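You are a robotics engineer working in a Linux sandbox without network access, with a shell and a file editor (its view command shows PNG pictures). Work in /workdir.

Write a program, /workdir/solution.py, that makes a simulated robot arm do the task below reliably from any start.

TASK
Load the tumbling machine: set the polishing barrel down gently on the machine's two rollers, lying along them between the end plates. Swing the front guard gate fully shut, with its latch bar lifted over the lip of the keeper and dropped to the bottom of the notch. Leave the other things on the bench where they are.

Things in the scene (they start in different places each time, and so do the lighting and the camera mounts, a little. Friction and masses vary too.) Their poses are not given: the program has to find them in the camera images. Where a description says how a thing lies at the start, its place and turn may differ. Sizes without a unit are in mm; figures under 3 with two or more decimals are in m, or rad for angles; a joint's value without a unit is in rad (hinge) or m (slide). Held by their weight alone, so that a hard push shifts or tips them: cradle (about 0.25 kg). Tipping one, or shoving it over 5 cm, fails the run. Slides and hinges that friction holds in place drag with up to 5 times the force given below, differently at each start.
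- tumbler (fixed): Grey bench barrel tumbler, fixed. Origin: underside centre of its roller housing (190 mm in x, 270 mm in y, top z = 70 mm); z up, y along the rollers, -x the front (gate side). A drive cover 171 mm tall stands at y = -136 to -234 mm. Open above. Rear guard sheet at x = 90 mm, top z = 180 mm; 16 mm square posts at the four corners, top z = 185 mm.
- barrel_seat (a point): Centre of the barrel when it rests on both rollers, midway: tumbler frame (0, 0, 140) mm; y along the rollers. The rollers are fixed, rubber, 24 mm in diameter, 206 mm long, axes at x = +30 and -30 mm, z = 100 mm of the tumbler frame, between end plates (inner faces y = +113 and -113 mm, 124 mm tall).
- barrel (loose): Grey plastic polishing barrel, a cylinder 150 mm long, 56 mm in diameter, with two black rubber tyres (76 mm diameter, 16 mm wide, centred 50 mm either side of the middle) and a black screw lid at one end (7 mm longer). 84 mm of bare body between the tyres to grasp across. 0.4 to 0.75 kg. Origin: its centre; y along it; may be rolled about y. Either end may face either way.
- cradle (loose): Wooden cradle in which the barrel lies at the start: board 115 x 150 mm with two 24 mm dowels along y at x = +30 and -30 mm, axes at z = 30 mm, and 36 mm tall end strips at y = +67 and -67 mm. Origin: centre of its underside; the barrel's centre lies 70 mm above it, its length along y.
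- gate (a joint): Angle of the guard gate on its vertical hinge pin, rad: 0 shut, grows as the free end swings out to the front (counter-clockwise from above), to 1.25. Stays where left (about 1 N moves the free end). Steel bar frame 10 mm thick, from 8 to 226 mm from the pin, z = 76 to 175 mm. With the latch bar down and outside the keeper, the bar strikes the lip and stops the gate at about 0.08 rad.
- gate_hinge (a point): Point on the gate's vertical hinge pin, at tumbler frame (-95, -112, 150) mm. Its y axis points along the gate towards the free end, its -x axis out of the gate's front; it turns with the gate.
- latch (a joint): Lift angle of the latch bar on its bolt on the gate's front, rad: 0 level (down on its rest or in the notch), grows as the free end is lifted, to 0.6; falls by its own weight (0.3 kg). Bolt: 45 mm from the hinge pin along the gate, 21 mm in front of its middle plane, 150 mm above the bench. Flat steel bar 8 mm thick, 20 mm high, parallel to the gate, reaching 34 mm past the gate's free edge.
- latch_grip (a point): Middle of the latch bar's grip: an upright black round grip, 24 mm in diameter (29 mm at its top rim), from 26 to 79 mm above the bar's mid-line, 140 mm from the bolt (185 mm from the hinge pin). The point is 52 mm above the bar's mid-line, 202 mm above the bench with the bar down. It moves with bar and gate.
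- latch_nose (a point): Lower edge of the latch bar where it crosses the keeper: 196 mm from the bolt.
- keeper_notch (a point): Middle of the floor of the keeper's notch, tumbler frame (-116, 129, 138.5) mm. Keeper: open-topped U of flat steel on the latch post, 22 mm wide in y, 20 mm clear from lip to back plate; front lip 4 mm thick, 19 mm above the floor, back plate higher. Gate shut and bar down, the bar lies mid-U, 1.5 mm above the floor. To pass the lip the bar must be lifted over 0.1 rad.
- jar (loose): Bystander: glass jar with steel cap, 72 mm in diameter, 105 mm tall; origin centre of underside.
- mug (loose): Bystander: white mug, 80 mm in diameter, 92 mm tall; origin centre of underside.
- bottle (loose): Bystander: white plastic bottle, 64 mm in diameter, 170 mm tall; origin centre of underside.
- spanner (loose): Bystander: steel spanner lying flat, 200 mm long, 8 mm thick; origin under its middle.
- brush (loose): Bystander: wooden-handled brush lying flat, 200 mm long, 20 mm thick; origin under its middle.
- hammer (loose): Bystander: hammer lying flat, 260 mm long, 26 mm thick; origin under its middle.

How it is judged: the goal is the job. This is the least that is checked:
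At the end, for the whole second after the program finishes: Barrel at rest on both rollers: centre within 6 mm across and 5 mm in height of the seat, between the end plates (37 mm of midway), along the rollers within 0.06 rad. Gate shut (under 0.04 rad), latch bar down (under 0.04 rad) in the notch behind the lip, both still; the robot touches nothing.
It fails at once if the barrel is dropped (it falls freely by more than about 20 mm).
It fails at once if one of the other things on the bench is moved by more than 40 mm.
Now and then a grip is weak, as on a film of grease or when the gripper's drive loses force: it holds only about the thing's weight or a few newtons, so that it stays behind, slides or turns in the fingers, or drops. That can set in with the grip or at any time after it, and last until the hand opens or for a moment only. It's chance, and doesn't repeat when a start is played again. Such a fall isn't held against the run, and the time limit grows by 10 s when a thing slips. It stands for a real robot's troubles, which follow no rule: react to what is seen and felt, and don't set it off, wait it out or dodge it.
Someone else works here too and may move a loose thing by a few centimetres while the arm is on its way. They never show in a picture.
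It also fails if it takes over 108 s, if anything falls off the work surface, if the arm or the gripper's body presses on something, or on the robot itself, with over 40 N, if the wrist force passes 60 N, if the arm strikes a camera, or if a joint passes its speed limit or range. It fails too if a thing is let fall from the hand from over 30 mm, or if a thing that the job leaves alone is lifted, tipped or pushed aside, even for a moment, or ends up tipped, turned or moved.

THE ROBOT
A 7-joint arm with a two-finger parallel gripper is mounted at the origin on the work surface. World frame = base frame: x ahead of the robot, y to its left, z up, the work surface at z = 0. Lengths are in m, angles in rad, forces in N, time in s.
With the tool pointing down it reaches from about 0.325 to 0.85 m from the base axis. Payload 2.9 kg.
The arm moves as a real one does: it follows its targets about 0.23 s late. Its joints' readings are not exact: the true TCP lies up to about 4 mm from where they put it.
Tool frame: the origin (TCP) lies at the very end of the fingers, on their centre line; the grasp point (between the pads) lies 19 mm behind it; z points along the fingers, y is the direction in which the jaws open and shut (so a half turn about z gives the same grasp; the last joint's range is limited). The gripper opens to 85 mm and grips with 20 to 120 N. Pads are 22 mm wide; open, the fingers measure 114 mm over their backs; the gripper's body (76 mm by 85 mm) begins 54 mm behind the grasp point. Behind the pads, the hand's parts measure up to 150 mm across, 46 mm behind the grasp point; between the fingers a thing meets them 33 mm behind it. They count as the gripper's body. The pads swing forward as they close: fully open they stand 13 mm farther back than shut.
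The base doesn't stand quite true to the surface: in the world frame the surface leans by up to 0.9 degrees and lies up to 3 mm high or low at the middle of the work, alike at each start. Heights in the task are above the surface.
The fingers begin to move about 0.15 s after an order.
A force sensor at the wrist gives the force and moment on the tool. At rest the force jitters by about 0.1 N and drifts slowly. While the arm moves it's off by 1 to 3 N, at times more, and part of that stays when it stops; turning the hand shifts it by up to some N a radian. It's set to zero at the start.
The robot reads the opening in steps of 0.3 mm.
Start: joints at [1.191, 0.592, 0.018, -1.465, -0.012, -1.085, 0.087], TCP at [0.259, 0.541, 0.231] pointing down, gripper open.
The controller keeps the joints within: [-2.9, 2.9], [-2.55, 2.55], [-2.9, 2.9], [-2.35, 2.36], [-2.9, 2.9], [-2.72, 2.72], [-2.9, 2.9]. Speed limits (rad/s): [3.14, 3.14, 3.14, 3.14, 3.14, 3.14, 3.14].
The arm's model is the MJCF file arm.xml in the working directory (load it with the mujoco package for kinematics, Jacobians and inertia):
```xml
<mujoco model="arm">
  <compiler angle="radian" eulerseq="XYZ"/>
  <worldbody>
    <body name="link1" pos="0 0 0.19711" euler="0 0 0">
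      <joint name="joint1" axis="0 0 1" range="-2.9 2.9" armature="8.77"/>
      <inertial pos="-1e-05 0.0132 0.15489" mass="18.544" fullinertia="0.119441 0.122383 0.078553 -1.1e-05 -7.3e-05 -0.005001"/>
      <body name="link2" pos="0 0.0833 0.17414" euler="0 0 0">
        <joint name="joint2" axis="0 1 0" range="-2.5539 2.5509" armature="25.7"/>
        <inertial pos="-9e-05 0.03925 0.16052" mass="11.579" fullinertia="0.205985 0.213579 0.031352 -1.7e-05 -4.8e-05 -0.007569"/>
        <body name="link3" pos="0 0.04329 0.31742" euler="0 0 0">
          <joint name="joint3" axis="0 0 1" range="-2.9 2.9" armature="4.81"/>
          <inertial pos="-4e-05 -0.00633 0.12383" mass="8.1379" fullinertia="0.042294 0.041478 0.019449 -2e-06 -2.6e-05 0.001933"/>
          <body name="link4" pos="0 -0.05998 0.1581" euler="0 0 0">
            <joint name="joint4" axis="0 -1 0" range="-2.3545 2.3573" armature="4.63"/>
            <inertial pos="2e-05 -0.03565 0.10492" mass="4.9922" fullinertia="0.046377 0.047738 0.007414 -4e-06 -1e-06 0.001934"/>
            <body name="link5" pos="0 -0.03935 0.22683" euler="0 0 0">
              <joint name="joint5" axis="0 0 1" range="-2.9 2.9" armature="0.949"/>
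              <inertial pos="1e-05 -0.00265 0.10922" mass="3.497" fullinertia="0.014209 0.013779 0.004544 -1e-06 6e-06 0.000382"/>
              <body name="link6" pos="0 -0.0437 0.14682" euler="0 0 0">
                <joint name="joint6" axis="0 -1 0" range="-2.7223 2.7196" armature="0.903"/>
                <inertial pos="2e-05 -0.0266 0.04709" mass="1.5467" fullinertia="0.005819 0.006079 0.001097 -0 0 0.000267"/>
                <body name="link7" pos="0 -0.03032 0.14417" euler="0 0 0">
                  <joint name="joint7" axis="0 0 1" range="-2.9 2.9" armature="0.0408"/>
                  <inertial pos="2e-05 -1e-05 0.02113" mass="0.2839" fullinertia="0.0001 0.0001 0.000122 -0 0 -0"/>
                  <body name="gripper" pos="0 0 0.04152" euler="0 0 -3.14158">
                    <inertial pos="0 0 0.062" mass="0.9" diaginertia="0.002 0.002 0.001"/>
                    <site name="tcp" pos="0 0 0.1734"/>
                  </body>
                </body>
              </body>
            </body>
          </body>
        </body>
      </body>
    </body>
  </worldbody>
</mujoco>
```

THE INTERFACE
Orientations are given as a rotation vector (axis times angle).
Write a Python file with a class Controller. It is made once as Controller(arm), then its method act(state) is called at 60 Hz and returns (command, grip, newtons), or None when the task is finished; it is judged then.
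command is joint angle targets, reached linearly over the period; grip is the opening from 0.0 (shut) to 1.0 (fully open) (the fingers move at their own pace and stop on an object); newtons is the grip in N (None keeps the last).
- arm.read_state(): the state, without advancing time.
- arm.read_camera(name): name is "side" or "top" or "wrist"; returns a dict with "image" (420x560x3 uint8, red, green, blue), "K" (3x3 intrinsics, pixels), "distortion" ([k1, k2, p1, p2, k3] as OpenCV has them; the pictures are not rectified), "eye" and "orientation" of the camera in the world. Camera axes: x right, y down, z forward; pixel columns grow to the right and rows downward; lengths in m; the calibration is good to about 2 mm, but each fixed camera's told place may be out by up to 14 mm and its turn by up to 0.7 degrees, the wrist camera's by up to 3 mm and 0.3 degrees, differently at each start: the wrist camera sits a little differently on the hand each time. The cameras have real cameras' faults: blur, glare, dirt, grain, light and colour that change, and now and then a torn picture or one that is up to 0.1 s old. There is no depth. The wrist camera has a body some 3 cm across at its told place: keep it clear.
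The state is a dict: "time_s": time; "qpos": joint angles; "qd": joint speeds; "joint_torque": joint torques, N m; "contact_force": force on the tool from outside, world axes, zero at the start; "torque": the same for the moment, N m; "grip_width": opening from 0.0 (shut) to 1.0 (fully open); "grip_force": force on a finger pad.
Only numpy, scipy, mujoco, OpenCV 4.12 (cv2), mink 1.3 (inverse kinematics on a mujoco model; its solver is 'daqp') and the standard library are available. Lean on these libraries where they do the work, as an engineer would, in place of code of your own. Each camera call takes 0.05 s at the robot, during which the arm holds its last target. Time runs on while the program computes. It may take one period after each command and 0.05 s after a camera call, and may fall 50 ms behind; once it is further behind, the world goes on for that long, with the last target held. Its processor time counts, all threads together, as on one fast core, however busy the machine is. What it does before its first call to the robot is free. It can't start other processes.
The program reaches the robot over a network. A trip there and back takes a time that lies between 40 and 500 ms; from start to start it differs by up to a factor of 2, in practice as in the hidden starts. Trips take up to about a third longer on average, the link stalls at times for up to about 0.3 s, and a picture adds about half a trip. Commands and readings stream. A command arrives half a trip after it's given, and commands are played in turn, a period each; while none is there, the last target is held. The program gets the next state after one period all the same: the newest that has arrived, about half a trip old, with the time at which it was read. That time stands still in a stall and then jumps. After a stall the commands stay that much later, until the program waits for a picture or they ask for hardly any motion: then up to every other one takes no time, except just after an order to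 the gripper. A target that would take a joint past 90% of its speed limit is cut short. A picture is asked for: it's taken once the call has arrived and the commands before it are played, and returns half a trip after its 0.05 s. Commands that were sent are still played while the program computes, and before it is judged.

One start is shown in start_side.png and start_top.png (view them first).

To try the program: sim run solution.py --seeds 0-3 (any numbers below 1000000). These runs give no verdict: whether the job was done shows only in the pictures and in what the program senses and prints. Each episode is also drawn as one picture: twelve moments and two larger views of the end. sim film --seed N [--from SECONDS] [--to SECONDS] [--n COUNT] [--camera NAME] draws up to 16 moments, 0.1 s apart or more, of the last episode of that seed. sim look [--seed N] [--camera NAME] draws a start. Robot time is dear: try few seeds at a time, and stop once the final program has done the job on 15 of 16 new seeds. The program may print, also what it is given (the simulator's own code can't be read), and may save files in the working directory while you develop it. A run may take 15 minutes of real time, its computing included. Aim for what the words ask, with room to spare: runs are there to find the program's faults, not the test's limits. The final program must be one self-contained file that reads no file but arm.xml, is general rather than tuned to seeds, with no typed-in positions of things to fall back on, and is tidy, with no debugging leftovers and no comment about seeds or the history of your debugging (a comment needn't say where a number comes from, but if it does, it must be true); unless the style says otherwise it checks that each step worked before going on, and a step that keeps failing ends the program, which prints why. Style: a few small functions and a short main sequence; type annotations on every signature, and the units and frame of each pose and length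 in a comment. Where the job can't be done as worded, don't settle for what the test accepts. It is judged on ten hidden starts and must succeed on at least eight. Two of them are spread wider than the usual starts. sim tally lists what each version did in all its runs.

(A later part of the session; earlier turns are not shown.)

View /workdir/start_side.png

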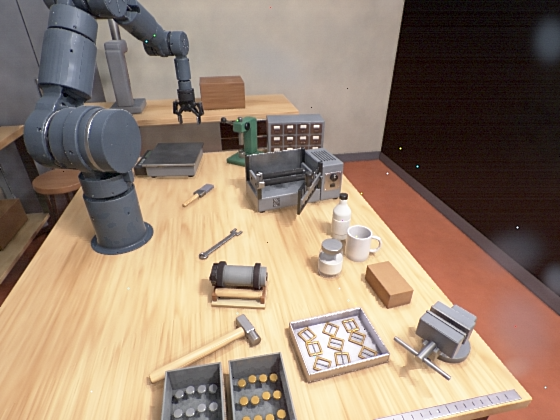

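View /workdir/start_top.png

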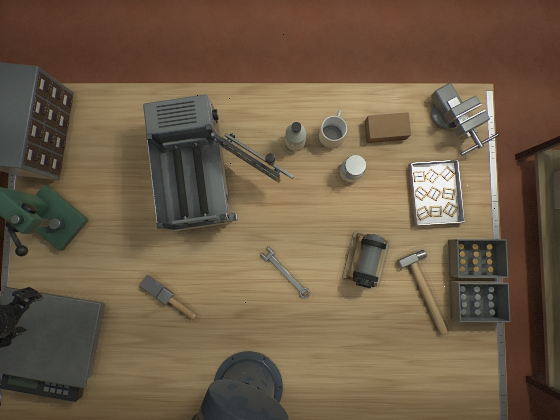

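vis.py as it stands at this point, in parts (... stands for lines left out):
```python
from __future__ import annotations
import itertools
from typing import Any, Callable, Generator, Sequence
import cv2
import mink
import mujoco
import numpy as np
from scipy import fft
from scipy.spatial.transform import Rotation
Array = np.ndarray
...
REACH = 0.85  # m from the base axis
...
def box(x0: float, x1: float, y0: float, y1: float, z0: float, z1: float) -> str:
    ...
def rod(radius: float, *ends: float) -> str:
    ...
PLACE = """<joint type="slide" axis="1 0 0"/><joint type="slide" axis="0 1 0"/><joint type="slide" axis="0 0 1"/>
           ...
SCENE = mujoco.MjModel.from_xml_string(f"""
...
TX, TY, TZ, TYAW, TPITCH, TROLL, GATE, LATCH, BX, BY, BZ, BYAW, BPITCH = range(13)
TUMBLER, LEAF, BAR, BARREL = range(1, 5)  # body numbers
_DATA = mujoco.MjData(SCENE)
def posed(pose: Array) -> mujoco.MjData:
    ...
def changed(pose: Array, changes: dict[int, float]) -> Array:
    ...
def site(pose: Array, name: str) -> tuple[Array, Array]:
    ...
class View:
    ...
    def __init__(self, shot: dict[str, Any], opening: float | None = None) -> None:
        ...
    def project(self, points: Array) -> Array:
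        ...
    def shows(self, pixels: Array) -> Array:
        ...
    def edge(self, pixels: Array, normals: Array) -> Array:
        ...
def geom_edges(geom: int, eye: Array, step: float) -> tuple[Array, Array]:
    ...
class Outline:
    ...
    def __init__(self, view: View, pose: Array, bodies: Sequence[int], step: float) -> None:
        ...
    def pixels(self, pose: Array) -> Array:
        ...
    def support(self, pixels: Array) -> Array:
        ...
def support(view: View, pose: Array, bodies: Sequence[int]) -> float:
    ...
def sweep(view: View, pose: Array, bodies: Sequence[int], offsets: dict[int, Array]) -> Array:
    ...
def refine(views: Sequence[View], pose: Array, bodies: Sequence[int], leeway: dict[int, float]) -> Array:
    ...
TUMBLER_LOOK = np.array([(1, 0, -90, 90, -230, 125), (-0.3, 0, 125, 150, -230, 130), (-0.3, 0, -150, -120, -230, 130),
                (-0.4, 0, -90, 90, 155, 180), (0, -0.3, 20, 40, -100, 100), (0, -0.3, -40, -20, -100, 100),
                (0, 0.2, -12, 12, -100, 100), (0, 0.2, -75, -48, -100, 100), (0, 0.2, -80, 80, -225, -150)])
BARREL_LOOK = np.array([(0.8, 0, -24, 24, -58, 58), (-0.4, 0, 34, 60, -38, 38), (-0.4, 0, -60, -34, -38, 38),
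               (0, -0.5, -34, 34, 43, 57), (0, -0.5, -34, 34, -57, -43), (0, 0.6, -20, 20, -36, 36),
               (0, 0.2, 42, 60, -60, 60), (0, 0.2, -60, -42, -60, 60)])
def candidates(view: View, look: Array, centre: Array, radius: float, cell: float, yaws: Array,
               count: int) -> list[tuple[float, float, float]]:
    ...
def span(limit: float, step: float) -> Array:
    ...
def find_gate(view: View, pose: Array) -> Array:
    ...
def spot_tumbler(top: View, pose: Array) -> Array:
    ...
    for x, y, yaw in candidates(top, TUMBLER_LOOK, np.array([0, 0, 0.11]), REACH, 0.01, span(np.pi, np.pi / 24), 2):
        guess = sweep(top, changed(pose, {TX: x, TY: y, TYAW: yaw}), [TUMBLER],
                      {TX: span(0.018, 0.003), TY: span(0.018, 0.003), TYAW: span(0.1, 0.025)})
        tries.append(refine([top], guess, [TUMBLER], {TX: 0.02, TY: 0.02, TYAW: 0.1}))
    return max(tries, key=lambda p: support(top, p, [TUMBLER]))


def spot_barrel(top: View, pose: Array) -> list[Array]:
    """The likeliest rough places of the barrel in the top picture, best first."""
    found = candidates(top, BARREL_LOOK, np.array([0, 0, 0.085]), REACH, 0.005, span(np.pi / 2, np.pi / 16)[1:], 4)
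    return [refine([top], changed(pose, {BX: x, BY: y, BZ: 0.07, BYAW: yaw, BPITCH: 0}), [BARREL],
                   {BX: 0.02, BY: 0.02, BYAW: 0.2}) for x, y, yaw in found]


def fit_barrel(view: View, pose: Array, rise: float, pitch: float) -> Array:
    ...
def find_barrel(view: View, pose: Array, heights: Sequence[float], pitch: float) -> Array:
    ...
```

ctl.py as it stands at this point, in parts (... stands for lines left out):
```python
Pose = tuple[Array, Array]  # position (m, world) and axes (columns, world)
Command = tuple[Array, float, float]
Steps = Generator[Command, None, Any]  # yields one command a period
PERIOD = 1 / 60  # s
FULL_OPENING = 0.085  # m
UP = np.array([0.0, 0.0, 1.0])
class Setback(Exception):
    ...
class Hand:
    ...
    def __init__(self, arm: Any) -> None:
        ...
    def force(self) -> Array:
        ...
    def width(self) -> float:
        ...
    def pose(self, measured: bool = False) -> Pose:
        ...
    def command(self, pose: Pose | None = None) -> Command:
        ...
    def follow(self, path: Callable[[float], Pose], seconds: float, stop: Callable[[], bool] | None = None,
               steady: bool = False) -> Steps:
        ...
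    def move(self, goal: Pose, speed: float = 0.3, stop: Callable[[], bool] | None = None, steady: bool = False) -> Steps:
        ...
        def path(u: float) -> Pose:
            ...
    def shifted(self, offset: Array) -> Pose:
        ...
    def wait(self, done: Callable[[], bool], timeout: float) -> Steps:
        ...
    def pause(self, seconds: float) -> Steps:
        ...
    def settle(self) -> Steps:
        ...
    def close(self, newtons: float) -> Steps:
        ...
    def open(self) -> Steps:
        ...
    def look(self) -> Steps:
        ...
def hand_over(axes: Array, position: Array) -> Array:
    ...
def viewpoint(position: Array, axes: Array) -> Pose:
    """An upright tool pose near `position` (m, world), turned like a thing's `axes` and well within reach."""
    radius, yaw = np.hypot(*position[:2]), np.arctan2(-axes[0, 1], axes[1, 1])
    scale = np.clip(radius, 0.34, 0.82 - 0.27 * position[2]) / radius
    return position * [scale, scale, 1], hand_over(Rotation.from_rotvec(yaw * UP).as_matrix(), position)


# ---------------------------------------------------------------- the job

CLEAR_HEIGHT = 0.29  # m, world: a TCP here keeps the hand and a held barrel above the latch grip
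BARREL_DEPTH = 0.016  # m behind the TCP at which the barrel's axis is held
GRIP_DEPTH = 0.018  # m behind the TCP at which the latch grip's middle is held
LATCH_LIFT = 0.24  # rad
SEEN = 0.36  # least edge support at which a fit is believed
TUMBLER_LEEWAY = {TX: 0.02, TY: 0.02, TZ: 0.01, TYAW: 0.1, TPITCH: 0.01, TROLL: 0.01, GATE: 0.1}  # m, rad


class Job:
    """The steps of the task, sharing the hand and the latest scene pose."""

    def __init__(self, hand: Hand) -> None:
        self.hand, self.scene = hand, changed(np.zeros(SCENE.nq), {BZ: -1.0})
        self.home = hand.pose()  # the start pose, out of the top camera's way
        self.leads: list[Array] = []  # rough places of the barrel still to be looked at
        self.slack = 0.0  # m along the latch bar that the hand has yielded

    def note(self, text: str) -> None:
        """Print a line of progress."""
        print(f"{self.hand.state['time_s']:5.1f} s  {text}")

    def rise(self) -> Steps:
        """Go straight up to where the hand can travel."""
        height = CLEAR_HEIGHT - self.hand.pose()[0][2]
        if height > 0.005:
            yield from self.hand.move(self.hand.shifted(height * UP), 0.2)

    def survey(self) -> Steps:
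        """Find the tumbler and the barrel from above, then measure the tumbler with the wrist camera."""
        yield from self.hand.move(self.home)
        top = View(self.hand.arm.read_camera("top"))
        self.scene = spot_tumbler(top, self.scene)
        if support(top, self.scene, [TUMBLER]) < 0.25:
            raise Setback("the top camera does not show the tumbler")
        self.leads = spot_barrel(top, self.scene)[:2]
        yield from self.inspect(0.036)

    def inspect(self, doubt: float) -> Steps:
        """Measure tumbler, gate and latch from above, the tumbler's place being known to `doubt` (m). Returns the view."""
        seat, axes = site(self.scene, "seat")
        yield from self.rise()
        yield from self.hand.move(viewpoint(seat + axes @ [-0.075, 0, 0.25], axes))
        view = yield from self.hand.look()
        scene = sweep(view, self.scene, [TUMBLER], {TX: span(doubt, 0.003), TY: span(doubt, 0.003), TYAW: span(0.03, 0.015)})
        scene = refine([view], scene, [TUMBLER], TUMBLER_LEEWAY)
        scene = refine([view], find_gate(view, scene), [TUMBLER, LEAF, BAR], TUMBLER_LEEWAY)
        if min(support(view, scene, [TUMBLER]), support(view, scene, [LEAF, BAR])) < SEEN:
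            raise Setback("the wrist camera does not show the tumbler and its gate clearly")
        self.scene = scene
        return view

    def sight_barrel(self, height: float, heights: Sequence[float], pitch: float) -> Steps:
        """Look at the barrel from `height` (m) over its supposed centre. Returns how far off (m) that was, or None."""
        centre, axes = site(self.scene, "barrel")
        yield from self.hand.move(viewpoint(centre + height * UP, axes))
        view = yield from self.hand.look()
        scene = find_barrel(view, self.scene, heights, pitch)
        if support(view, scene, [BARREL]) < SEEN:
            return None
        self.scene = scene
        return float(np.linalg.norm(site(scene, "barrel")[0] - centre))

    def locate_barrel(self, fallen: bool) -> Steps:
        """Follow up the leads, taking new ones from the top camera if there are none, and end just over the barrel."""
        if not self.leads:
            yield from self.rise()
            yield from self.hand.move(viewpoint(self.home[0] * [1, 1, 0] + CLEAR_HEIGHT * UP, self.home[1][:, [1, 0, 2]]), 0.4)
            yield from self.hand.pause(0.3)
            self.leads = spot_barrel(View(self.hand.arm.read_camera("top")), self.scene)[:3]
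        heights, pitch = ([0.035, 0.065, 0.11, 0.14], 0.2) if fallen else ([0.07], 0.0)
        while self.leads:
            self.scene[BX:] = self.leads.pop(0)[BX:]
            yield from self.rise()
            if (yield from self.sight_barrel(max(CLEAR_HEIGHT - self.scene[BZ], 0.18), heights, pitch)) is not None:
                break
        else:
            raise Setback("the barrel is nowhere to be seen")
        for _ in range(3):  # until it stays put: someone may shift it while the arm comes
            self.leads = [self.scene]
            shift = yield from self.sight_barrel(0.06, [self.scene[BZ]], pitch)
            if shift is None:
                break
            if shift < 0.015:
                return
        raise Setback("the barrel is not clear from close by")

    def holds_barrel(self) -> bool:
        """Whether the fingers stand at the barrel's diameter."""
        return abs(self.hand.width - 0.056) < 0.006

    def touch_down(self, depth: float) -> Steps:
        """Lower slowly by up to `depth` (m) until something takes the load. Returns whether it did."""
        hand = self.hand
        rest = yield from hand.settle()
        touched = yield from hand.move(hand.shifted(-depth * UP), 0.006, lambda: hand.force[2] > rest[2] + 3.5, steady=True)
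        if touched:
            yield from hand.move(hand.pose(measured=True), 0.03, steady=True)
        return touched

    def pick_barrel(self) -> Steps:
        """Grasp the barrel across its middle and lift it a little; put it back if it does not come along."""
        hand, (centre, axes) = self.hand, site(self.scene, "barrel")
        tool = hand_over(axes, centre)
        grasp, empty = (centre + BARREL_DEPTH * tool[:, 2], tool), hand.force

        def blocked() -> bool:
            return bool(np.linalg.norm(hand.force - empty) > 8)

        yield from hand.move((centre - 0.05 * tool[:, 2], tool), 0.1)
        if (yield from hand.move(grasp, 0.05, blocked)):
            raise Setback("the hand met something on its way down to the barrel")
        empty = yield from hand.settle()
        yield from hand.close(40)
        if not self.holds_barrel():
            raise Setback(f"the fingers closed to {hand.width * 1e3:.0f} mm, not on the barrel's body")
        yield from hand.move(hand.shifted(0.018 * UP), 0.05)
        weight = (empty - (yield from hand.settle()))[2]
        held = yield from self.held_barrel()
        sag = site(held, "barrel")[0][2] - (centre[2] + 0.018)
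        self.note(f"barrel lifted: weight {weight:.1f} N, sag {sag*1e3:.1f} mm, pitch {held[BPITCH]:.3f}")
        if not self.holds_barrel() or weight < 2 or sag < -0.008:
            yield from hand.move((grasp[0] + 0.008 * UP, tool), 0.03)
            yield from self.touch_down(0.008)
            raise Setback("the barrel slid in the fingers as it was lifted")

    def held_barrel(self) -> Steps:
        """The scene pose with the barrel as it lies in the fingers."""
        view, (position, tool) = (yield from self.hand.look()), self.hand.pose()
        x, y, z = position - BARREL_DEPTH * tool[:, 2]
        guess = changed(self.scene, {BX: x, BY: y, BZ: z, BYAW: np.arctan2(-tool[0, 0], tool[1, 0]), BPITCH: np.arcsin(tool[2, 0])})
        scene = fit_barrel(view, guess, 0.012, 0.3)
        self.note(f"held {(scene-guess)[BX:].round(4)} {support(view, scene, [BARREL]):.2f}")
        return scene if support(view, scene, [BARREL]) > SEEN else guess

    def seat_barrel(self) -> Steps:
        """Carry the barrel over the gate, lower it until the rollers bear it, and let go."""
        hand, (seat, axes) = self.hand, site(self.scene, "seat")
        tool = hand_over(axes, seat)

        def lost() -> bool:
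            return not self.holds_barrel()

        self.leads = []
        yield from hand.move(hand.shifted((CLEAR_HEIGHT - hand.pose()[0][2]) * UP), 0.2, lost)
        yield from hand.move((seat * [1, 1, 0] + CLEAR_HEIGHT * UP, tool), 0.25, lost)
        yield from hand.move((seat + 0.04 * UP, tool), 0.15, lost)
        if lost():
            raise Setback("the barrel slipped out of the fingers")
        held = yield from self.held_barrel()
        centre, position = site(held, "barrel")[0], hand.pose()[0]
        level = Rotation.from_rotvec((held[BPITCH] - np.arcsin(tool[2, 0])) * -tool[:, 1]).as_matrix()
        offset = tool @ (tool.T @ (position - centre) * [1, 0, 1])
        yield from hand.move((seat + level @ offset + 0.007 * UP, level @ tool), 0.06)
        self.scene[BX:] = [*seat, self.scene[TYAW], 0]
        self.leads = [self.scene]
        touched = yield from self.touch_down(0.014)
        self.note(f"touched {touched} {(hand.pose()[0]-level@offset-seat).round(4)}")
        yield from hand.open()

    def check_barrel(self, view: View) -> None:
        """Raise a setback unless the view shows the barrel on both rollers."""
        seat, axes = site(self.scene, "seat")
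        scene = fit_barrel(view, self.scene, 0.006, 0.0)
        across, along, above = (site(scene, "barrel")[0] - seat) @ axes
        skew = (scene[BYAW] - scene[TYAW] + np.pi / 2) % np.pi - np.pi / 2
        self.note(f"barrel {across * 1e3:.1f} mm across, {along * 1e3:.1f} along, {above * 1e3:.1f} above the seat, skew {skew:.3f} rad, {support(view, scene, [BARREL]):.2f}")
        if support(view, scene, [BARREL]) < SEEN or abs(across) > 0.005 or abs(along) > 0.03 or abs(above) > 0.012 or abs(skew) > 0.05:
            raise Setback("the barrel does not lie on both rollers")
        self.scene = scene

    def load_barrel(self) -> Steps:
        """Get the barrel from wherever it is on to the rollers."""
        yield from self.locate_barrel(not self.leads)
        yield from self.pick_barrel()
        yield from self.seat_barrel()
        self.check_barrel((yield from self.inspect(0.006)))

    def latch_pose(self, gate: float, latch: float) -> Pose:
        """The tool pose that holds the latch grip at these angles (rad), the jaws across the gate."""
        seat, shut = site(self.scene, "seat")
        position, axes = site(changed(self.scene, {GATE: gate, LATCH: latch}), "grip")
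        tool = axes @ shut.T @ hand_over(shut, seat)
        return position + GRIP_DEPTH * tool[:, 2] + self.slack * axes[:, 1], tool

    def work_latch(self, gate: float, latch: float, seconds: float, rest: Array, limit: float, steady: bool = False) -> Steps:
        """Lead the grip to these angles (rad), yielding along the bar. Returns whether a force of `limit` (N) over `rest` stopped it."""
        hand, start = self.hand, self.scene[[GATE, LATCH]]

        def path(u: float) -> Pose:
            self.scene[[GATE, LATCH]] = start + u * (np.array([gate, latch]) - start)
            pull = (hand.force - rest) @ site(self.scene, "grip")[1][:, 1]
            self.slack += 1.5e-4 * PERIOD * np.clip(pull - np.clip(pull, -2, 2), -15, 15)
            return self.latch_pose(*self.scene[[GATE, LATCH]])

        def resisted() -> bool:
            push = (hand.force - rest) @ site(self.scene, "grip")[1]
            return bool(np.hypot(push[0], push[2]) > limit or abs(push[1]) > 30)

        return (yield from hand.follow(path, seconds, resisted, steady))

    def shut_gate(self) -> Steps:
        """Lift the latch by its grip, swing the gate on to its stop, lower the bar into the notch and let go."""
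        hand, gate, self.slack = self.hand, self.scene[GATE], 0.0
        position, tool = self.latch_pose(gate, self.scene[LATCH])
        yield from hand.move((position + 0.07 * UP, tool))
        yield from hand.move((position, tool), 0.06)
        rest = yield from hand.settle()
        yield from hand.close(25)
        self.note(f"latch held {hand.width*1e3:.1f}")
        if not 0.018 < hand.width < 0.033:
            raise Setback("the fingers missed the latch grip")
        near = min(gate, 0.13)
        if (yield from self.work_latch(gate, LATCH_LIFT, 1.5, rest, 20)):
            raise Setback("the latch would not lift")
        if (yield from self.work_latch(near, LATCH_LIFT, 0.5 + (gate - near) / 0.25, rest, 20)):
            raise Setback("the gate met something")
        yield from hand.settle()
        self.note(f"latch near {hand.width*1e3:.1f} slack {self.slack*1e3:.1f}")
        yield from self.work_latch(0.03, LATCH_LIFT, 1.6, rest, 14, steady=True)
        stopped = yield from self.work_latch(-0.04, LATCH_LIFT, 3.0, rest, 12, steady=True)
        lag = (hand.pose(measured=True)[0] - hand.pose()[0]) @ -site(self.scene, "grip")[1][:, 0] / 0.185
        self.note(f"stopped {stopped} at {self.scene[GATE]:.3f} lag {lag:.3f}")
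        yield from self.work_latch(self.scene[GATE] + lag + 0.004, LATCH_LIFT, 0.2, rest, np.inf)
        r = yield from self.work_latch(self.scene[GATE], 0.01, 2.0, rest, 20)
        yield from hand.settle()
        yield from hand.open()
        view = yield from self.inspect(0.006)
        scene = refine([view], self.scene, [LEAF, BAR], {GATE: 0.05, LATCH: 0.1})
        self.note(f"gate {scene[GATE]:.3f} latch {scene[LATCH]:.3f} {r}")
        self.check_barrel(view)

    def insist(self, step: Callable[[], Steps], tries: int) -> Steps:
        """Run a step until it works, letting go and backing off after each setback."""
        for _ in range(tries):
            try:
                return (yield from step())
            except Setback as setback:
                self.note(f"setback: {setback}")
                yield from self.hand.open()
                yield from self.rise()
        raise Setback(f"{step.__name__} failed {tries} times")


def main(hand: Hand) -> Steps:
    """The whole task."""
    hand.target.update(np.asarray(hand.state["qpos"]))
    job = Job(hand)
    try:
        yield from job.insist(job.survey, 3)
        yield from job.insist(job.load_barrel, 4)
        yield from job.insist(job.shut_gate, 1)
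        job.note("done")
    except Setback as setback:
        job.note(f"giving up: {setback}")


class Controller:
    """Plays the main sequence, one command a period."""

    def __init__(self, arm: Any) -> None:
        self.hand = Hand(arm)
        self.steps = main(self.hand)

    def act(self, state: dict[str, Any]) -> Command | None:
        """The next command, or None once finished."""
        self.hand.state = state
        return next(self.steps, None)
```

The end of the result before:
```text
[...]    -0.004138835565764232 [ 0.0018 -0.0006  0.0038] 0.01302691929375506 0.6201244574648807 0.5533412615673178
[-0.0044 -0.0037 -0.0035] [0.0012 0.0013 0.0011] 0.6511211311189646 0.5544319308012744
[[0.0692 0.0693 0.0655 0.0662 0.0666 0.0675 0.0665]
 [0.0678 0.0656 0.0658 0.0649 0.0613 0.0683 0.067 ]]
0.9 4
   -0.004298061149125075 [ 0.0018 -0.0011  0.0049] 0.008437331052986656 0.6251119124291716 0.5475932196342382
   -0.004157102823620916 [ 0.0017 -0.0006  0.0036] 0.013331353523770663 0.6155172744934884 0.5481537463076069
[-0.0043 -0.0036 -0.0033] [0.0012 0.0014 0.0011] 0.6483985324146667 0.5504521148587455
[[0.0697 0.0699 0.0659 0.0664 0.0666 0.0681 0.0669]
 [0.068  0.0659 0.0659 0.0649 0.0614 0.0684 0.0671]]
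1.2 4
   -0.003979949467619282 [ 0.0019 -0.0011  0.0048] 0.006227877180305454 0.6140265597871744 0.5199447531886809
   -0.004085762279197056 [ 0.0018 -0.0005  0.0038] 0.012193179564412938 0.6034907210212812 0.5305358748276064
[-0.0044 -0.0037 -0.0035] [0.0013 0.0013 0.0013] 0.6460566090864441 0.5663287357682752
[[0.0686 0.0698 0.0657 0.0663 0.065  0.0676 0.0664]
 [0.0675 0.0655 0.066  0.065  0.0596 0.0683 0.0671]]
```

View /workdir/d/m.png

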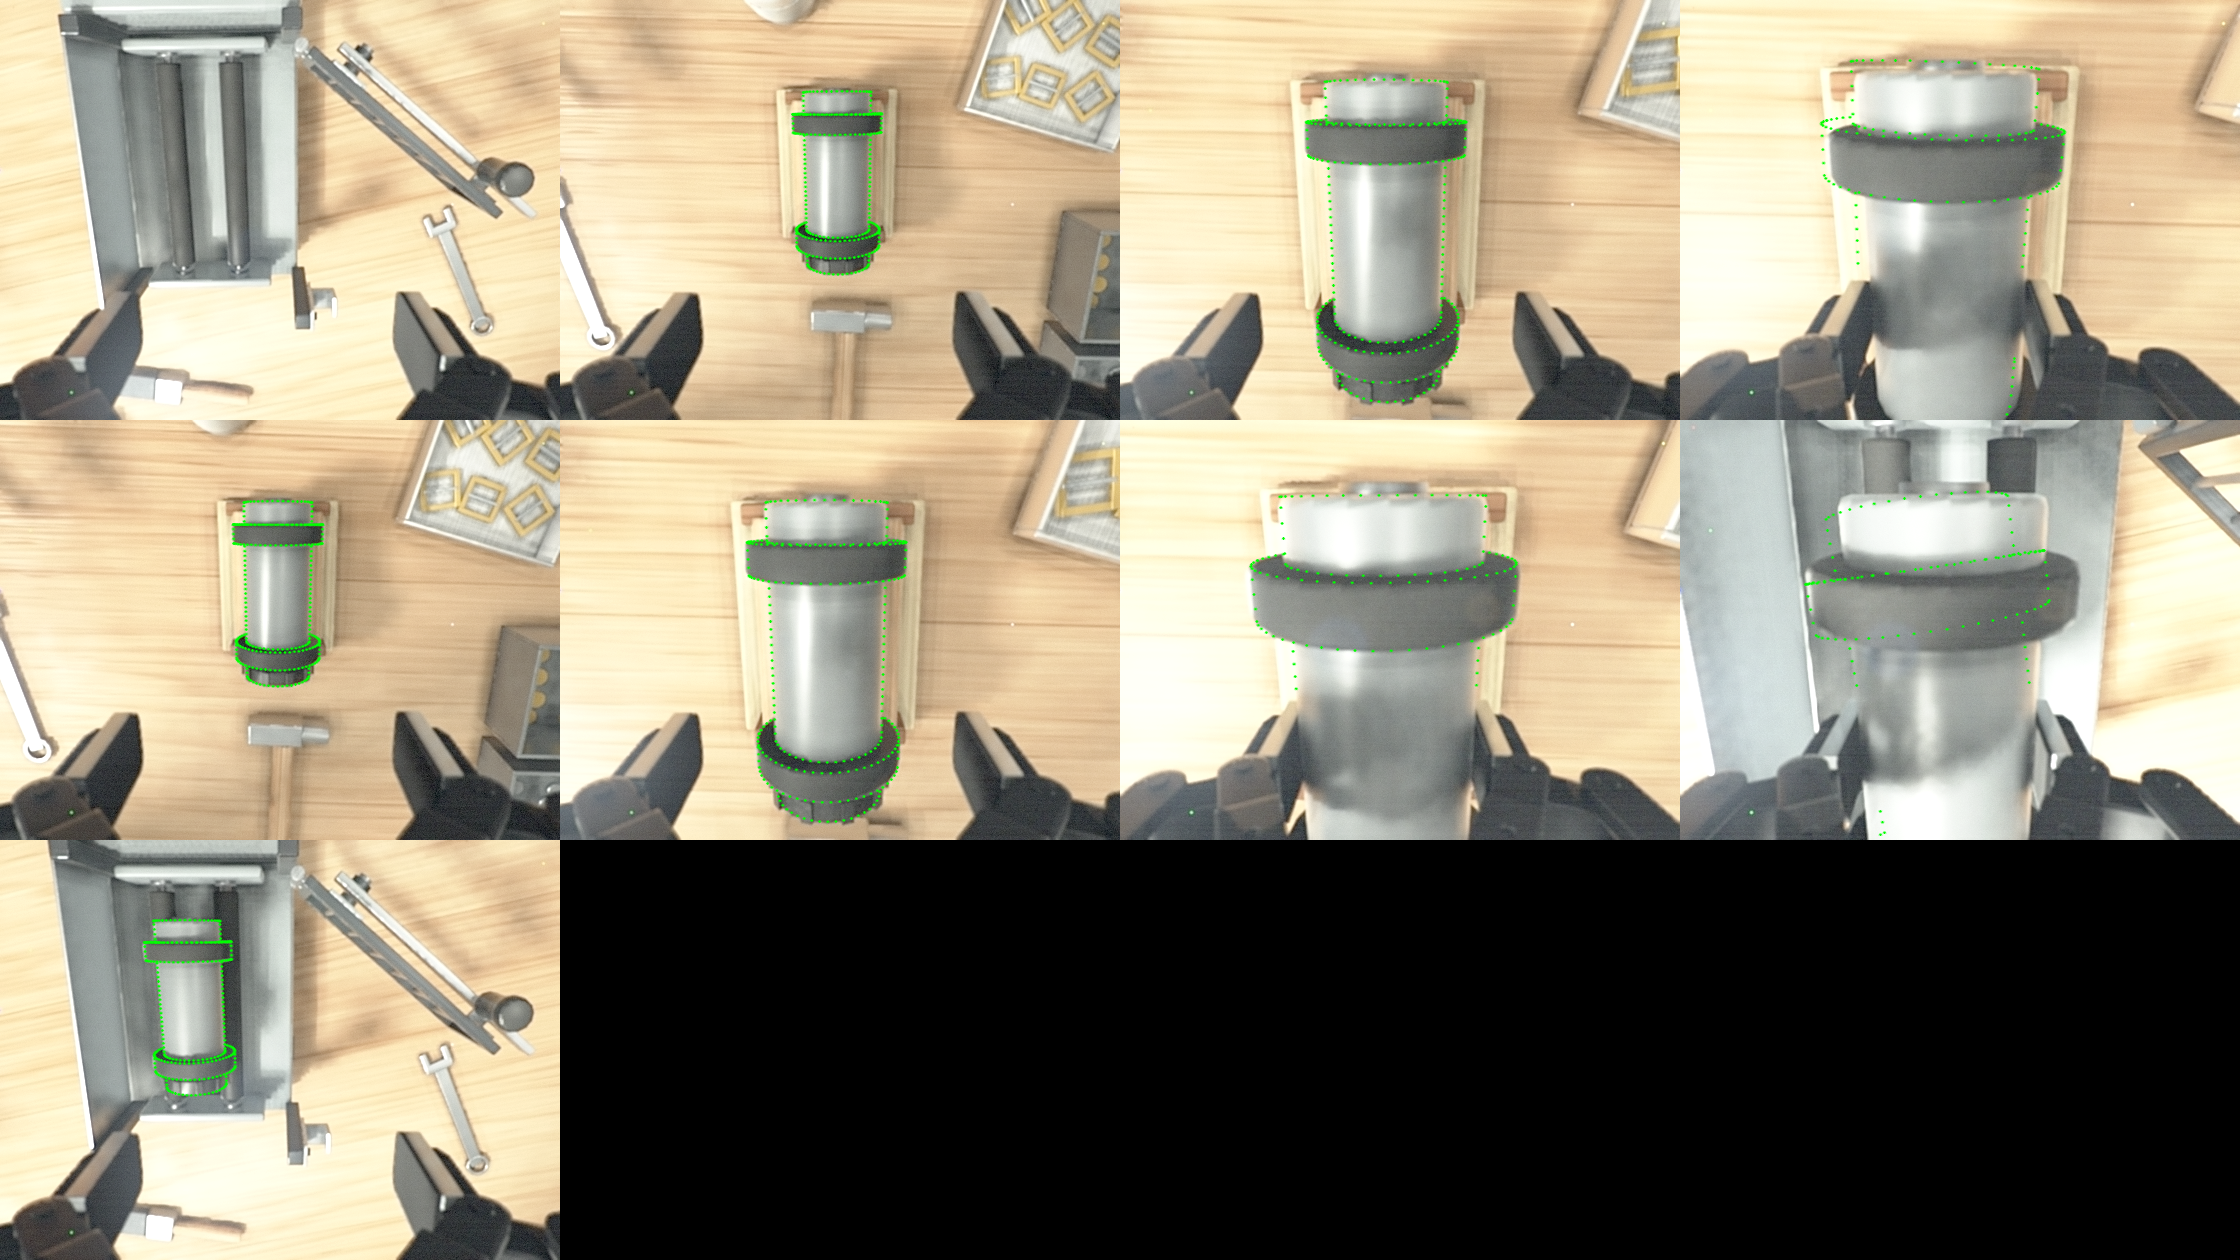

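```bash
cd /workdir; python - <<'E'
s=open('vis.py').read()
a=s.index('def spot_barrel');
s=s[:a]+'''def spot_barrel(top: View, pose: Array, count: int) -> list[Array]:
    """The likeliest rough places of the barrel in the top picture, best first."""
    found = candidates(top, BARREL_LOOK, np.array([0, 0, 0.08]), REACH, 0.005, span(np.pi / 2, np.pi / 16)[1:], count)
    return [refine([top], changed(pose, {BX: x, BY: y, BZ: 0.07, BYAW: yaw, BPITCH: 0}), [BARREL],
                   {BX: 0.02, BY: 0.02, BYAW: 0.2}) for x, y, yaw in found]


def fit_barrel(view: View, guesses: Sequence[Array], may_slope: bool) -> Array:
    """Fit the barrel in a wrist picture, from guesses of which one is good to about a centimetre."""
    tries = []
    for guess in guesses:
        step = np.linalg.norm(guess[BX:BYAW] - view.eye) / 110  # m: about four pixels
        offsets = {BX: span(3 * step, step), BY: span(3 * step, step), BZ: span(0.012, 0.004), BYAW: span(0.05, 0.05)}
        tries.append(sweep(view, guess, [BARREL], offsets))
    pose = max(tries, key=lambda p: support(view, p, [BARREL]))
    for _ in range(2):
        pose = refine([view], pose, [BARREL], {BX: 0.01, BY: 0.01, BZ: 0.01, BYAW: 0.1, BPITCH: 0.1 if may_slope else 1e-4})
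    return pose


def sloped(pose: Array) -> list[Array]:
    """Copies of a scene pose with the barrel's length sloping to either side."""
    return [changed(pose, {BPITCH: pose[BPITCH] + slope}) for slope in span(0.3, 0.1)]


def find_barrel(view: View, pose: Array, heights: Sequence[float], may_slope: bool) -> Array:
    """The barrel in a wrist picture, within 9 cm of the guess and with its centre near one of `heights` (m, world)."""
    guesses = [pose]
    for z in heights:
        centre = np.array([pose[BX], pose[BY], z + 0.02])
        for x, y, yaw in candidates(view, BARREL_LOOK, centre, 0.09, 0.004, span(np.pi / 2, np.pi / 24)[1:], 1):
            guesses.append(changed(pose, {BX: x, BY: y, BZ: z, BYAW: yaw, BPITCH: 0}))
    pose = fit_barrel(view, guesses, may_slope)
    return fit_barrel(view, sloped(pose), True) if may_slope else pose
'''
open('vis.py','w').write(s)
s=open('ctl.py').read()
a=s.index('# ---------------------------------------------------------------- the job');b=s.index('class Controller')
s=s[:a]+'''# ---------------------------------------------------------------- the job

CLEAR_HEIGHT = 0.29  # m, world: a TCP here keeps the hand and a held barrel above the latch grip
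BARREL_DEPTH = 0.016  # m behind the TCP at which the barrel's axis is held
GRIP_DEPTH = 0.017  # m behind the TCP at which the latch grip's middle is held
GATE_AJAR = 0.13  # rad: the lowered bar is still clear of the keeper's lip
LATCH_LIFT = 0.2  # rad
SEEN = 0.36  # least edge support at which a fit is believed
TUMBLER_LEEWAY = {TX: 0.02, TY: 0.02, TZ: 0.01, TYAW: 0.1, TPITCH: 0.01, TROLL: 0.01, GATE: 0.1}  # m, rad


def seat_error(scene: Array) -> Array:
    """The barrel's offset from its seat: across, along and above it (m, tumbler frame), and its skew (rad)."""
    (seat, axes), (centre, lie) = site(scene, "seat"), site(scene, "barrel")
    return np.append((centre - seat) @ axes, np.arccos(min(1.0, abs(axes[:, 1] @ lie[:, 1]))))


def is_seated(scene: Array) -> bool:
    """Whether the barrel lies on both rollers, as far as a picture from above can tell."""
    return bool(np.all(np.abs(seat_error(scene)) < [0.005, 0.03, 0.012, 0.05]))


def on_seat(scene: Array) -> Array:
    """The scene pose with the barrel put on its seat."""
    x, y, z = site(scene, "seat")[0]
    return changed(scene, {BX: x, BY: y, BZ: z, BYAW: scene[TYAW], BPITCH: 0})


class Job:
    """The steps of the task, sharing the hand and the latest scene pose."""

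    def __init__(self, hand: Hand) -> None:
        self.hand, self.scene = hand, changed(np.zeros(SCENE.nq), {BZ: -1.0})
        self.parking = hand.shifted((CLEAR_HEIGHT - hand.pose()[0][2]) * UP)  # out of the top camera's way
        self.first_top: View | None = None
        self.leads: list[Array] = []  # rough places of the barrel still to be looked at
        self.fallen = False  # whether the barrel may lie at any height and slope
        self.inspected = False  # whether the gate has been left alone since it was last measured

    def note(self, text: str) -> None:
        """Print a line of progress."""
        print(f"{self.hand.state['time_s']:5.1f} s  {text}")

    def rise(self, stop: Callable[[], bool] | None = None) -> Steps:
        """Go straight up to where the hand can travel."""
        height = CLEAR_HEIGHT - self.hand.pose()[0][2]
        if height > 0.005:
            yield from self.hand.move(self.hand.shifted(height * UP), 0.2, stop)

    def top_view(self) -> Steps:
        """Return a top picture, taken with the arm out of the way."""
        if self.first_top is not None:
            yield from self.hand.move(self.parking, 0.4)
            yield from self.hand.pause(0.3)
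        return View(self.hand.arm.read_camera("top"))

    def survey(self) -> Steps:
        """Find the tumbler and the barrel from above, then measure the tumbler with the wrist camera."""
        top = self.first_top = yield from self.top_view()
        self.scene = spot_tumbler(top, self.scene)
        if support(top, self.scene, [TUMBLER]) < 0.25:
            raise Setback("the top camera does not show the tumbler")
        self.leads = spot_barrel(top, self.scene, 2)
        yield from self.inspect(0.036)

    def inspect(self, doubt: float = 0.006) -> Steps:
        """Measure tumbler, gate and latch from above, the tumbler's place being known to `doubt` (m). Returns the view."""
        seat, axes = site(self.scene, "seat")
        yield from self.rise()
        yield from self.hand.move(viewpoint(seat + axes @ [-0.075, 0, 0.25], axes))
        for _ in range(3):
            view = yield from self.hand.look()
            scene = sweep(view, self.scene, [TUMBLER], {TX: span(doubt, 0.003), TY: span(doubt, 0.003), TYAW: span(0.03, 0.015)})
            scene = find_gate(view, refine([view], scene, [TUMBLER], TUMBLER_LEEWAY))
            scene = sweep(view, scene, [LEAF, BAR], {GATE: span(0.01, 0.005), LATCH: np.array([0, 0.09])})
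            scene = refine([view], scene, [TUMBLER, LEAF, BAR], TUMBLER_LEEWAY | {LATCH: 0.02})
            if min(support(view, scene, [TUMBLER]), support(view, scene, [LEAF, BAR])) > SEEN:
                self.scene, self.inspected = scene, True
                return view
        raise Setback("the wrist camera does not show the tumbler and its gate clearly")

    def search_bench(self) -> Steps:
        """Take new leads on a lost barrel from the top camera: what looks like it now and did not at the start."""
        top = yield from self.top_view()
        places = spot_barrel(top, self.scene, 6)
        self.leads = sorted(places, key=lambda p: 0.5 * support(self.first_top, p, [BARREL]) - support(top, p, [BARREL]))[:2]

    def sight_barrel(self, height: float, heights: Sequence[float]) -> Steps:
        """Look at the barrel from `height` (m) over its supposed centre. Returns how far off (m) that was, or None."""
        centre, axes = site(self.scene, "barrel")
        yield from self.hand.move(viewpoint(centre + height * UP, axes))
        view = yield from self.hand.look()
        scene = find_barrel(view, self.scene, heights, self.fallen)
        self.note(f"sight {scene[BX:].round(4)} {support(view, scene, [BARREL]):.2f}")  # DEV
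        if support(view, scene, [BARREL]) < SEEN:
            return None
        self.scene = scene
        return float(np.linalg.norm(site(scene, "barrel")[0] - centre))

    def locate_barrel(self) -> Steps:
        """Follow up the leads until the wrist camera shows the barrel."""
        if not self.leads:
            yield from self.search_bench()
        heights = [0.035, 0.065, 0.11, 0.14] if self.fallen else [0.07]
        while self.leads:
            self.scene = np.append(self.scene[:BX], self.leads.pop(0)[BX:])
            if (yield from self.sight_barrel(max(CLEAR_HEIGHT - self.scene[BZ], 0.2), heights)) is not None:
                return
        raise Setback("the barrel is not where it was looked for")

    def close_in(self) -> Steps:
        """Come to just over the barrel, looking again until it stays put: someone may shift it meanwhile."""
        for _ in range(3):
            shift = yield from self.sight_barrel(0.06, [self.scene[BZ]])
            self.leads = [self.scene]
            if shift is None:
                break
            if shift < 0.015:
                return
        raise Setback("the barrel is not clear from close by")

    def barrel_lost(self) -> bool:
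        """Whether the fingers stand at anything but the barrel's diameter."""
        return abs(self.hand.width - 0.055) > 0.006

    def barrel_in_hand(self) -> Steps:
        """Return how far the held barrel has slid (m, tool frame) and turned (rad about the tool's y)."""
        view, (position, tool) = (yield from self.hand.look()), self.hand.pose()
        x, y, z = position - BARREL_DEPTH * tool[:, 2]
        guess = changed(self.scene, {BX: x, BY: y, BZ: z, BYAW: np.arctan2(-tool[0, 0], tool[1, 0]), BPITCH: np.arcsin(tool[2, 0])})
        scene = fit_barrel(view, sloped(guess), True)
        slide, turn = (scene - guess)[BX:BYAW] @ tool * [1, 0, 1], (scene - guess)[BPITCH]
        self.note(f"held {slide.round(4)} {turn:.3f} {support(view, scene, [BARREL]):.2f}")  # DEV
        if support(view, scene, [BARREL]) < SEEN or (np.linalg.norm(slide) < 0.005 and abs(turn) < 0.07):
            return np.zeros(3), 0.0
        return slide, turn

    def touch_down(self, depth: float) -> Steps:
        """Lower slowly by up to `depth` (m) until something takes the load. Returns whether it did."""
        hand = self.hand
        rest = yield from hand.settle()
        touched = yield from hand.move(hand.shifted(-depth * UP), 0.004, lambda: hand.force[2] > rest[2] + 2.5, steady=True)
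        if touched:
            yield from hand.move(hand.pose(measured=True), 0.05, steady=True)
        return touched

    def pick_barrel(self) -> Steps:
        """Grasp the barrel across its middle and lift it a little; put it back if it does not come along."""
        hand, (centre, axes) = self.hand, site(self.scene, "barrel")
        tool, free = hand_over(axes, centre), hand.force
        grasp = (centre + BARREL_DEPTH * tool[:, 2], tool)
        yield from hand.move((centre - 0.05 * tool[:, 2], tool), 0.1)
        if (yield from hand.move(grasp, 0.025 if self.fallen else 0.05, lambda: np.linalg.norm(hand.force - free) > 8)):
            raise Setback("the hand met something on its way down to the barrel")
        empty = yield from hand.settle()
        yield from hand.close(40)
        if self.barrel_lost():
            raise Setback(f"the fingers closed to {hand.width * 1e3:.0f} mm, not on the barrel's body")
        yield from hand.move(hand.shifted(0.016 * UP), 0.05)
        weight = (empty - (yield from hand.settle()))[2]
        if self.barrel_lost() or weight < 2:
            raise Setback("the barrel stayed behind")
        slide, turn = yield from self.barrel_in_hand()
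        if slide[2] > 0.007 or abs(turn) > 0.12 or hand.state["grip_force"] < 0.6 * hand.newtons:
            yield from self.touch_down(0.016)
            raise Setback("the grip on the barrel is weak")
        self.note(f"barrel lifted, {weight:.1f} N")

    def carry_barrel(self) -> Steps:
        """Take the barrel over the gate to just above its seat."""
        hand, (seat, axes) = self.hand, site(self.scene, "seat")
        tool = hand_over(axes, seat)
        yield from self.rise(self.barrel_lost)
        yield from hand.move((seat * [1, 1, 0] + CLEAR_HEIGHT * UP, tool), 0.25, self.barrel_lost)
        yield from hand.move((seat + 0.02 * UP, tool), 0.15, self.barrel_lost)
        self.fallen, self.inspected = True, False
        self.leads = [on_seat(self.scene)] if np.linalg.norm((hand.pose()[0] - seat)[:2]) < 0.05 else []
        if self.barrel_lost():
            raise Setback("the barrel slipped out of the fingers")

    def seat_barrel(self) -> Steps:
        """Level the barrel, lower it until the rollers bear it, and let go."""
        hand, seat = self.hand, site(self.scene, "seat")[0]
        slide, turn = yield from self.barrel_in_hand()
        tool = hand.pose()[1] @ Rotation.from_rotvec([0, -turn, 0]).as_matrix()
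        yield from hand.move((seat + tool @ ([0, 0, BARREL_DEPTH] - slide) + 0.008 * UP, tool), 0.05)
        touched = yield from self.touch_down(0.016)
        self.note(f"touched {touched} {(hand.pose()[0]-seat)[2]+BARREL_DEPTH:.4f}")  # DEV
        if not touched and not self.barrel_lost():
            self.note("the rollers were not felt")
        yield from hand.open()
        self.scene = on_seat(self.scene)

    def check_barrel(self, view: View) -> None:
        """Raise a setback unless the view shows the barrel on both rollers."""
        scene = fit_barrel(view, [self.scene], False)
        if support(view, scene, [BARREL]) < SEEN or not is_seated(scene):
            raise Setback("the barrel does not lie on both rollers")
        across, along, _, skew = seat_error(scene)
        self.note(f"barrel on the rollers: {across * 1e3:.1f} mm across, {along * 1e3:.1f} mm along, skew {skew:.3f} rad")
        self.note(f"{_:.4f} {support(view, scene, [BARREL]):.2f} {support(view, scene, [TUMBLER]):.2f} {support(view, scene, [LEAF,BAR]):.2f} {scene[:8].round(4)}")  # DEV
        self.scene = scene

    def load_barrel(self) -> Steps:
        """Get the barrel from wherever it is on to the rollers."""
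        yield from self.locate_barrel()
        if not is_seated(self.scene):
            yield from self.close_in()
            yield from self.pick_barrel()
            yield from self.carry_barrel()
            yield from self.seat_barrel()
        self.leads = [self.scene]
        self.check_barrel((yield from self.inspect()))

    def latch_pose(self) -> Pose:
        """The tool pose round the latch grip as the scene has it, the jaws across the gate."""
        (seat, shut), (position, axes) = site(self.scene, "seat"), site(self.scene, "grip")
        tool = axes @ shut.T @ hand_over(shut, seat)
        return position + GRIP_DEPTH * tool[:, 2], tool

    def latch_force(self) -> Array:
        """Force on the tool (N, latch frame: x towards the machine, y along the bar, z up)."""
        return self.hand.force @ site(self.scene, "grip")[1]

    def lead(self, joint: int, angle: float, speed: float, stop: Callable[[], bool] | None = None, steady: bool = False) -> Steps:
        """Take the grip round the GATE or LATCH joint to `angle` (rad) at `speed` (rad/s). Returns whether `stop` cut it short."""
        start = self.scene[joint]

        def path(u: float) -> Pose:
            self.scene = changed(self.scene, {joint: start + u * (angle - start)})
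            return self.latch_pose()

        return (yield from self.hand.follow(path, abs(angle - start) / speed + (0 if steady else 0.4), stop, steady))

    def swing_gate(self) -> Steps:
        """Put the fingers loosely round the latch grip, so that it can find its own arc, and bring the gate nearly shut."""
        hand, (position, tool) = self.hand, self.latch_pose()
        yield from hand.move((position + 0.08 * UP, tool))
        hand.opening, self.inspected = 0.7, False
        free = hand.force
        if (yield from hand.move((position, tool), 0.06, lambda: np.linalg.norm(hand.force - free) > 10)):
            raise Setback("the hand met something on its way down to the latch grip")
        if self.scene[GATE] > GATE_AJAR:
            hand.opening = 0.44
            yield from hand.pause(0.4)
            if (yield from self.lead(GATE, GATE_AJAR, 0.3, lambda: np.linalg.norm(hand.force - free) > 20)):
                raise Setback("the gate met something")
        yield from hand.settle()

    def press_gate(self) -> Steps:
        """Creep the gate on until it meets a stop. Returns its angle (rad) there, or None if none was felt."""
        hand = self.hand
        yield from hand.settle()
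        rest = self.latch_force()[0]
        stopped = yield from self.lead(GATE, 0.035, 0.035, lambda: self.latch_force()[0] < rest - 12, steady=True)
        if not stopped:
            drag = self.latch_force()[0]
            stopped = yield from self.lead(GATE, -0.045, 0.022, lambda: self.latch_force()[0] < drag - 6, steady=True)
        lag = (hand.pose()[0] - hand.pose(measured=True)[0]) @ site(self.scene, "grip")[1][:, 0]
        yield from self.lead(GATE, self.scene[GATE] + lag / 0.185, 0.3, steady=True)
        return self.scene[GATE] if stopped else None

    def latch_gate(self) -> Steps:
        """Lift the latch by its grip, press the gate on to its stop, lower the bar into the notch and let go."""
        hand = self.hand
        yield from hand.close(20)
        if not 0.018 < hand.width < 0.033:
            raise Setback("the fingers missed the latch grip")
        yield from self.lead(LATCH, LATCH_LIFT, 0.15)
        angle = yield from self.press_gate()
        self.note(f"stop {angle} {hand.width:.4f}")  # DEV
        held = self.latch_force()[2]
        yield from self.lead(LATCH, 0.01, 0.1, lambda: self.latch_force()[2] > held + 20)
        yield from hand.settle()
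        yield from hand.open()

    def shut_gate(self) -> Steps:
        """Shut and latch the gate, and check the result from above."""
        if not self.inspected:
            yield from self.inspect()
        if not is_latched(self.scene):
            yield from self.swing_gate()
            yield from self.latch_gate()
            yield from self.inspect()
        report = f"gate at {self.scene[GATE]:.3f} rad, latch at {self.scene[LATCH]:.3f} rad"
        if not is_latched(self.scene):
            raise Setback(f"not latched: {report}")
        self.note(f"latched: {report}")

    def insist(self, step: Callable[[], Steps], tries: int) -> Steps:
        """Run a step until it works, letting go and backing off after each setback."""
        for _ in range(tries):
            try:
                return (yield from step())
            except Setback as setback:
                self.note(f"setback: {setback}")
                yield from self.hand.open()
                yield from self.rise()
        raise Setback(f"{step.__name__} failed {tries} times")


def main(hand: Hand) -> Steps:
    """The whole task."""
    hand.target.update(np.asarray(hand.state["qpos"]))
    job = Job(hand)
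    try:
        yield from job.insist(job.survey, 3)
        yield from job.insist(job.load_barrel, 5)
        yield from job.insist(job.shut_gate, 3)
        job.note("done")
    except Setback as setback:
        job.note(f"giving up: {setback}")


'''+s[b:]
s=s.replace('''def on_seat(''','''def is_latched(scene: Array) -> bool:
    """Whether the gate is shut with the bar down, which leaves the bar no place but the notch."""
    return bool(scene[GATE] < 0.028 and scene[LATCH] < 0.035)


def on_seat(''')
open('ctl.py','w').write(s)
E
sed -i 's/_J\[0\].slack/0/' suffix.py
cat vis.py ctl.py suffix.py > dev.py; sim run dev.py --seeds 0-2
```

```text
seed 0: ran (56.22 s, 1.38 s of it while the program computed)
  peaks (forces smoothed over 0.04 s; joint_speed as a share of its limit): {'wrist_N': 20.75, 'joint_speed': 0.4}
  printed:
    d/r_45612.pkl
      7.8 s  sight [ 0.4977 -0.3925  0.0661  1.6071  0.    ] 0.61
      9.6 s  sight [ 0.4997 -0.3918  0.0691  1.6027  0.    ] 0.57
     15.9 s  held [-0.0003  0.      0.0028] -0.026 0.56
     15.9 s  barrel lifted, 4.8 N
     22.1 s  held [ 0.0002 -0.      0.003 ] -0.018 0.51
     25.7 s  touched True 0.0059
     28.8 s  barrel on the rollers: -0.3 mm across, -2.7 mm along, skew 0.011 rad
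     28.8 s  0.0039 0.54 0.62 0.63 [ 6.108e-01  1.674e-01 -3.600e-03  1.356e+00  6.000e-03 -4.000e-03
      8.848e-01  1.100e-03]
     47.1 s  stop -0.015510548656050296 0.0251
     54.1 s  latched: gate at -0.003 rad, latch at -0.001 rad
     54.1 s  done
seed 1: ran (56.59 s, 1.12 s of it while the program computed)
  peaks (forces smoothed over 0.04 s; joint_speed as a share of its limit): {'wrist_N': 29.43, 'joint_speed': 0.36}
  printed:
    d/r_42803.pkl
      7.5 s  sight [ 0.4148 -0.2731  0.0704  1.2767  0.    ] 0.62
      9.6 s  sight [ 0.4159 -0.2723  0.0719  1.2727  0.    ] 0.52
     16.3 s  held [-0.0015 -0.      0.0028] -0.034 0.55
     16.3 s  barrel lifted, 6.2 N
     22.6 s  held [-0.001  -0.      0.0012] -0.032 0.49
     26.4 s  touched True 0.0057
     29.6 s  barrel on the rollers: -0.2 mm across, -0.8 mm along, skew 0.007 rad
     29.6 s  0.0045 0.54 0.62 0.60 [ 0.601   0.2091 -0.0044  1.7653  0.0034 -0.0024  0.621  -0.0032]
     47.1 s  stop None 0.0251
     54.2 s  latched: gate at -0.002 rad, latch at -0.000 rad
     54.2 s  done
seed 2: ran (57.85 s, 1.08 s of it while the program computed)
  peaks (forces smoothed over 0.04 s; joint_speed as a share of its limit): {'wrist_N': 21.17, 'joint_speed': 0.37}
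  printed:
    d/r_44651.pkl
      7.3 s  sight [ 0.5378 -0.2585  0.0677  1.1858  0.    ] 0.59
      9.4 s  sight [ 0.5379 -0.2571  0.0672  1.1844  0.    ] 0.57
     16.5 s  held [-0.0018  0.      0.001 ] -0.025 0.56
     16.5 s  barrel lifted, 5.6 N
     22.5 s  held [-0.0006  0.     -0.0026] -0.031 0.49
     26.8 s  touched True 0.0041
     30.1 s  barrel on the rollers: 0.0 mm across, -2.1 mm along, skew 0.007 rad
     30.1 s  0.0043 0.52 0.59 0.64 [ 5.8080e-01  1.6710e-01 -5.3000e-03  1.3845e+00  4.1000e-03 -3.0000e-04
      6.7090e-01  4.3000e-03]
     48.3 s  stop -0.019050369928729043 0.0251
     55.4 s  latched: gate at -0.002 rad, latch at -0.001 rad
     55.4 s  done
seed 0 drawn, picture: /workdir/pics/film_13_0.png
seed 1 drawn, picture: /workdir/pics/film_13_1.png
seed 2 drawn, picture: /workdir/pics/film_13_2.png
3 run
```

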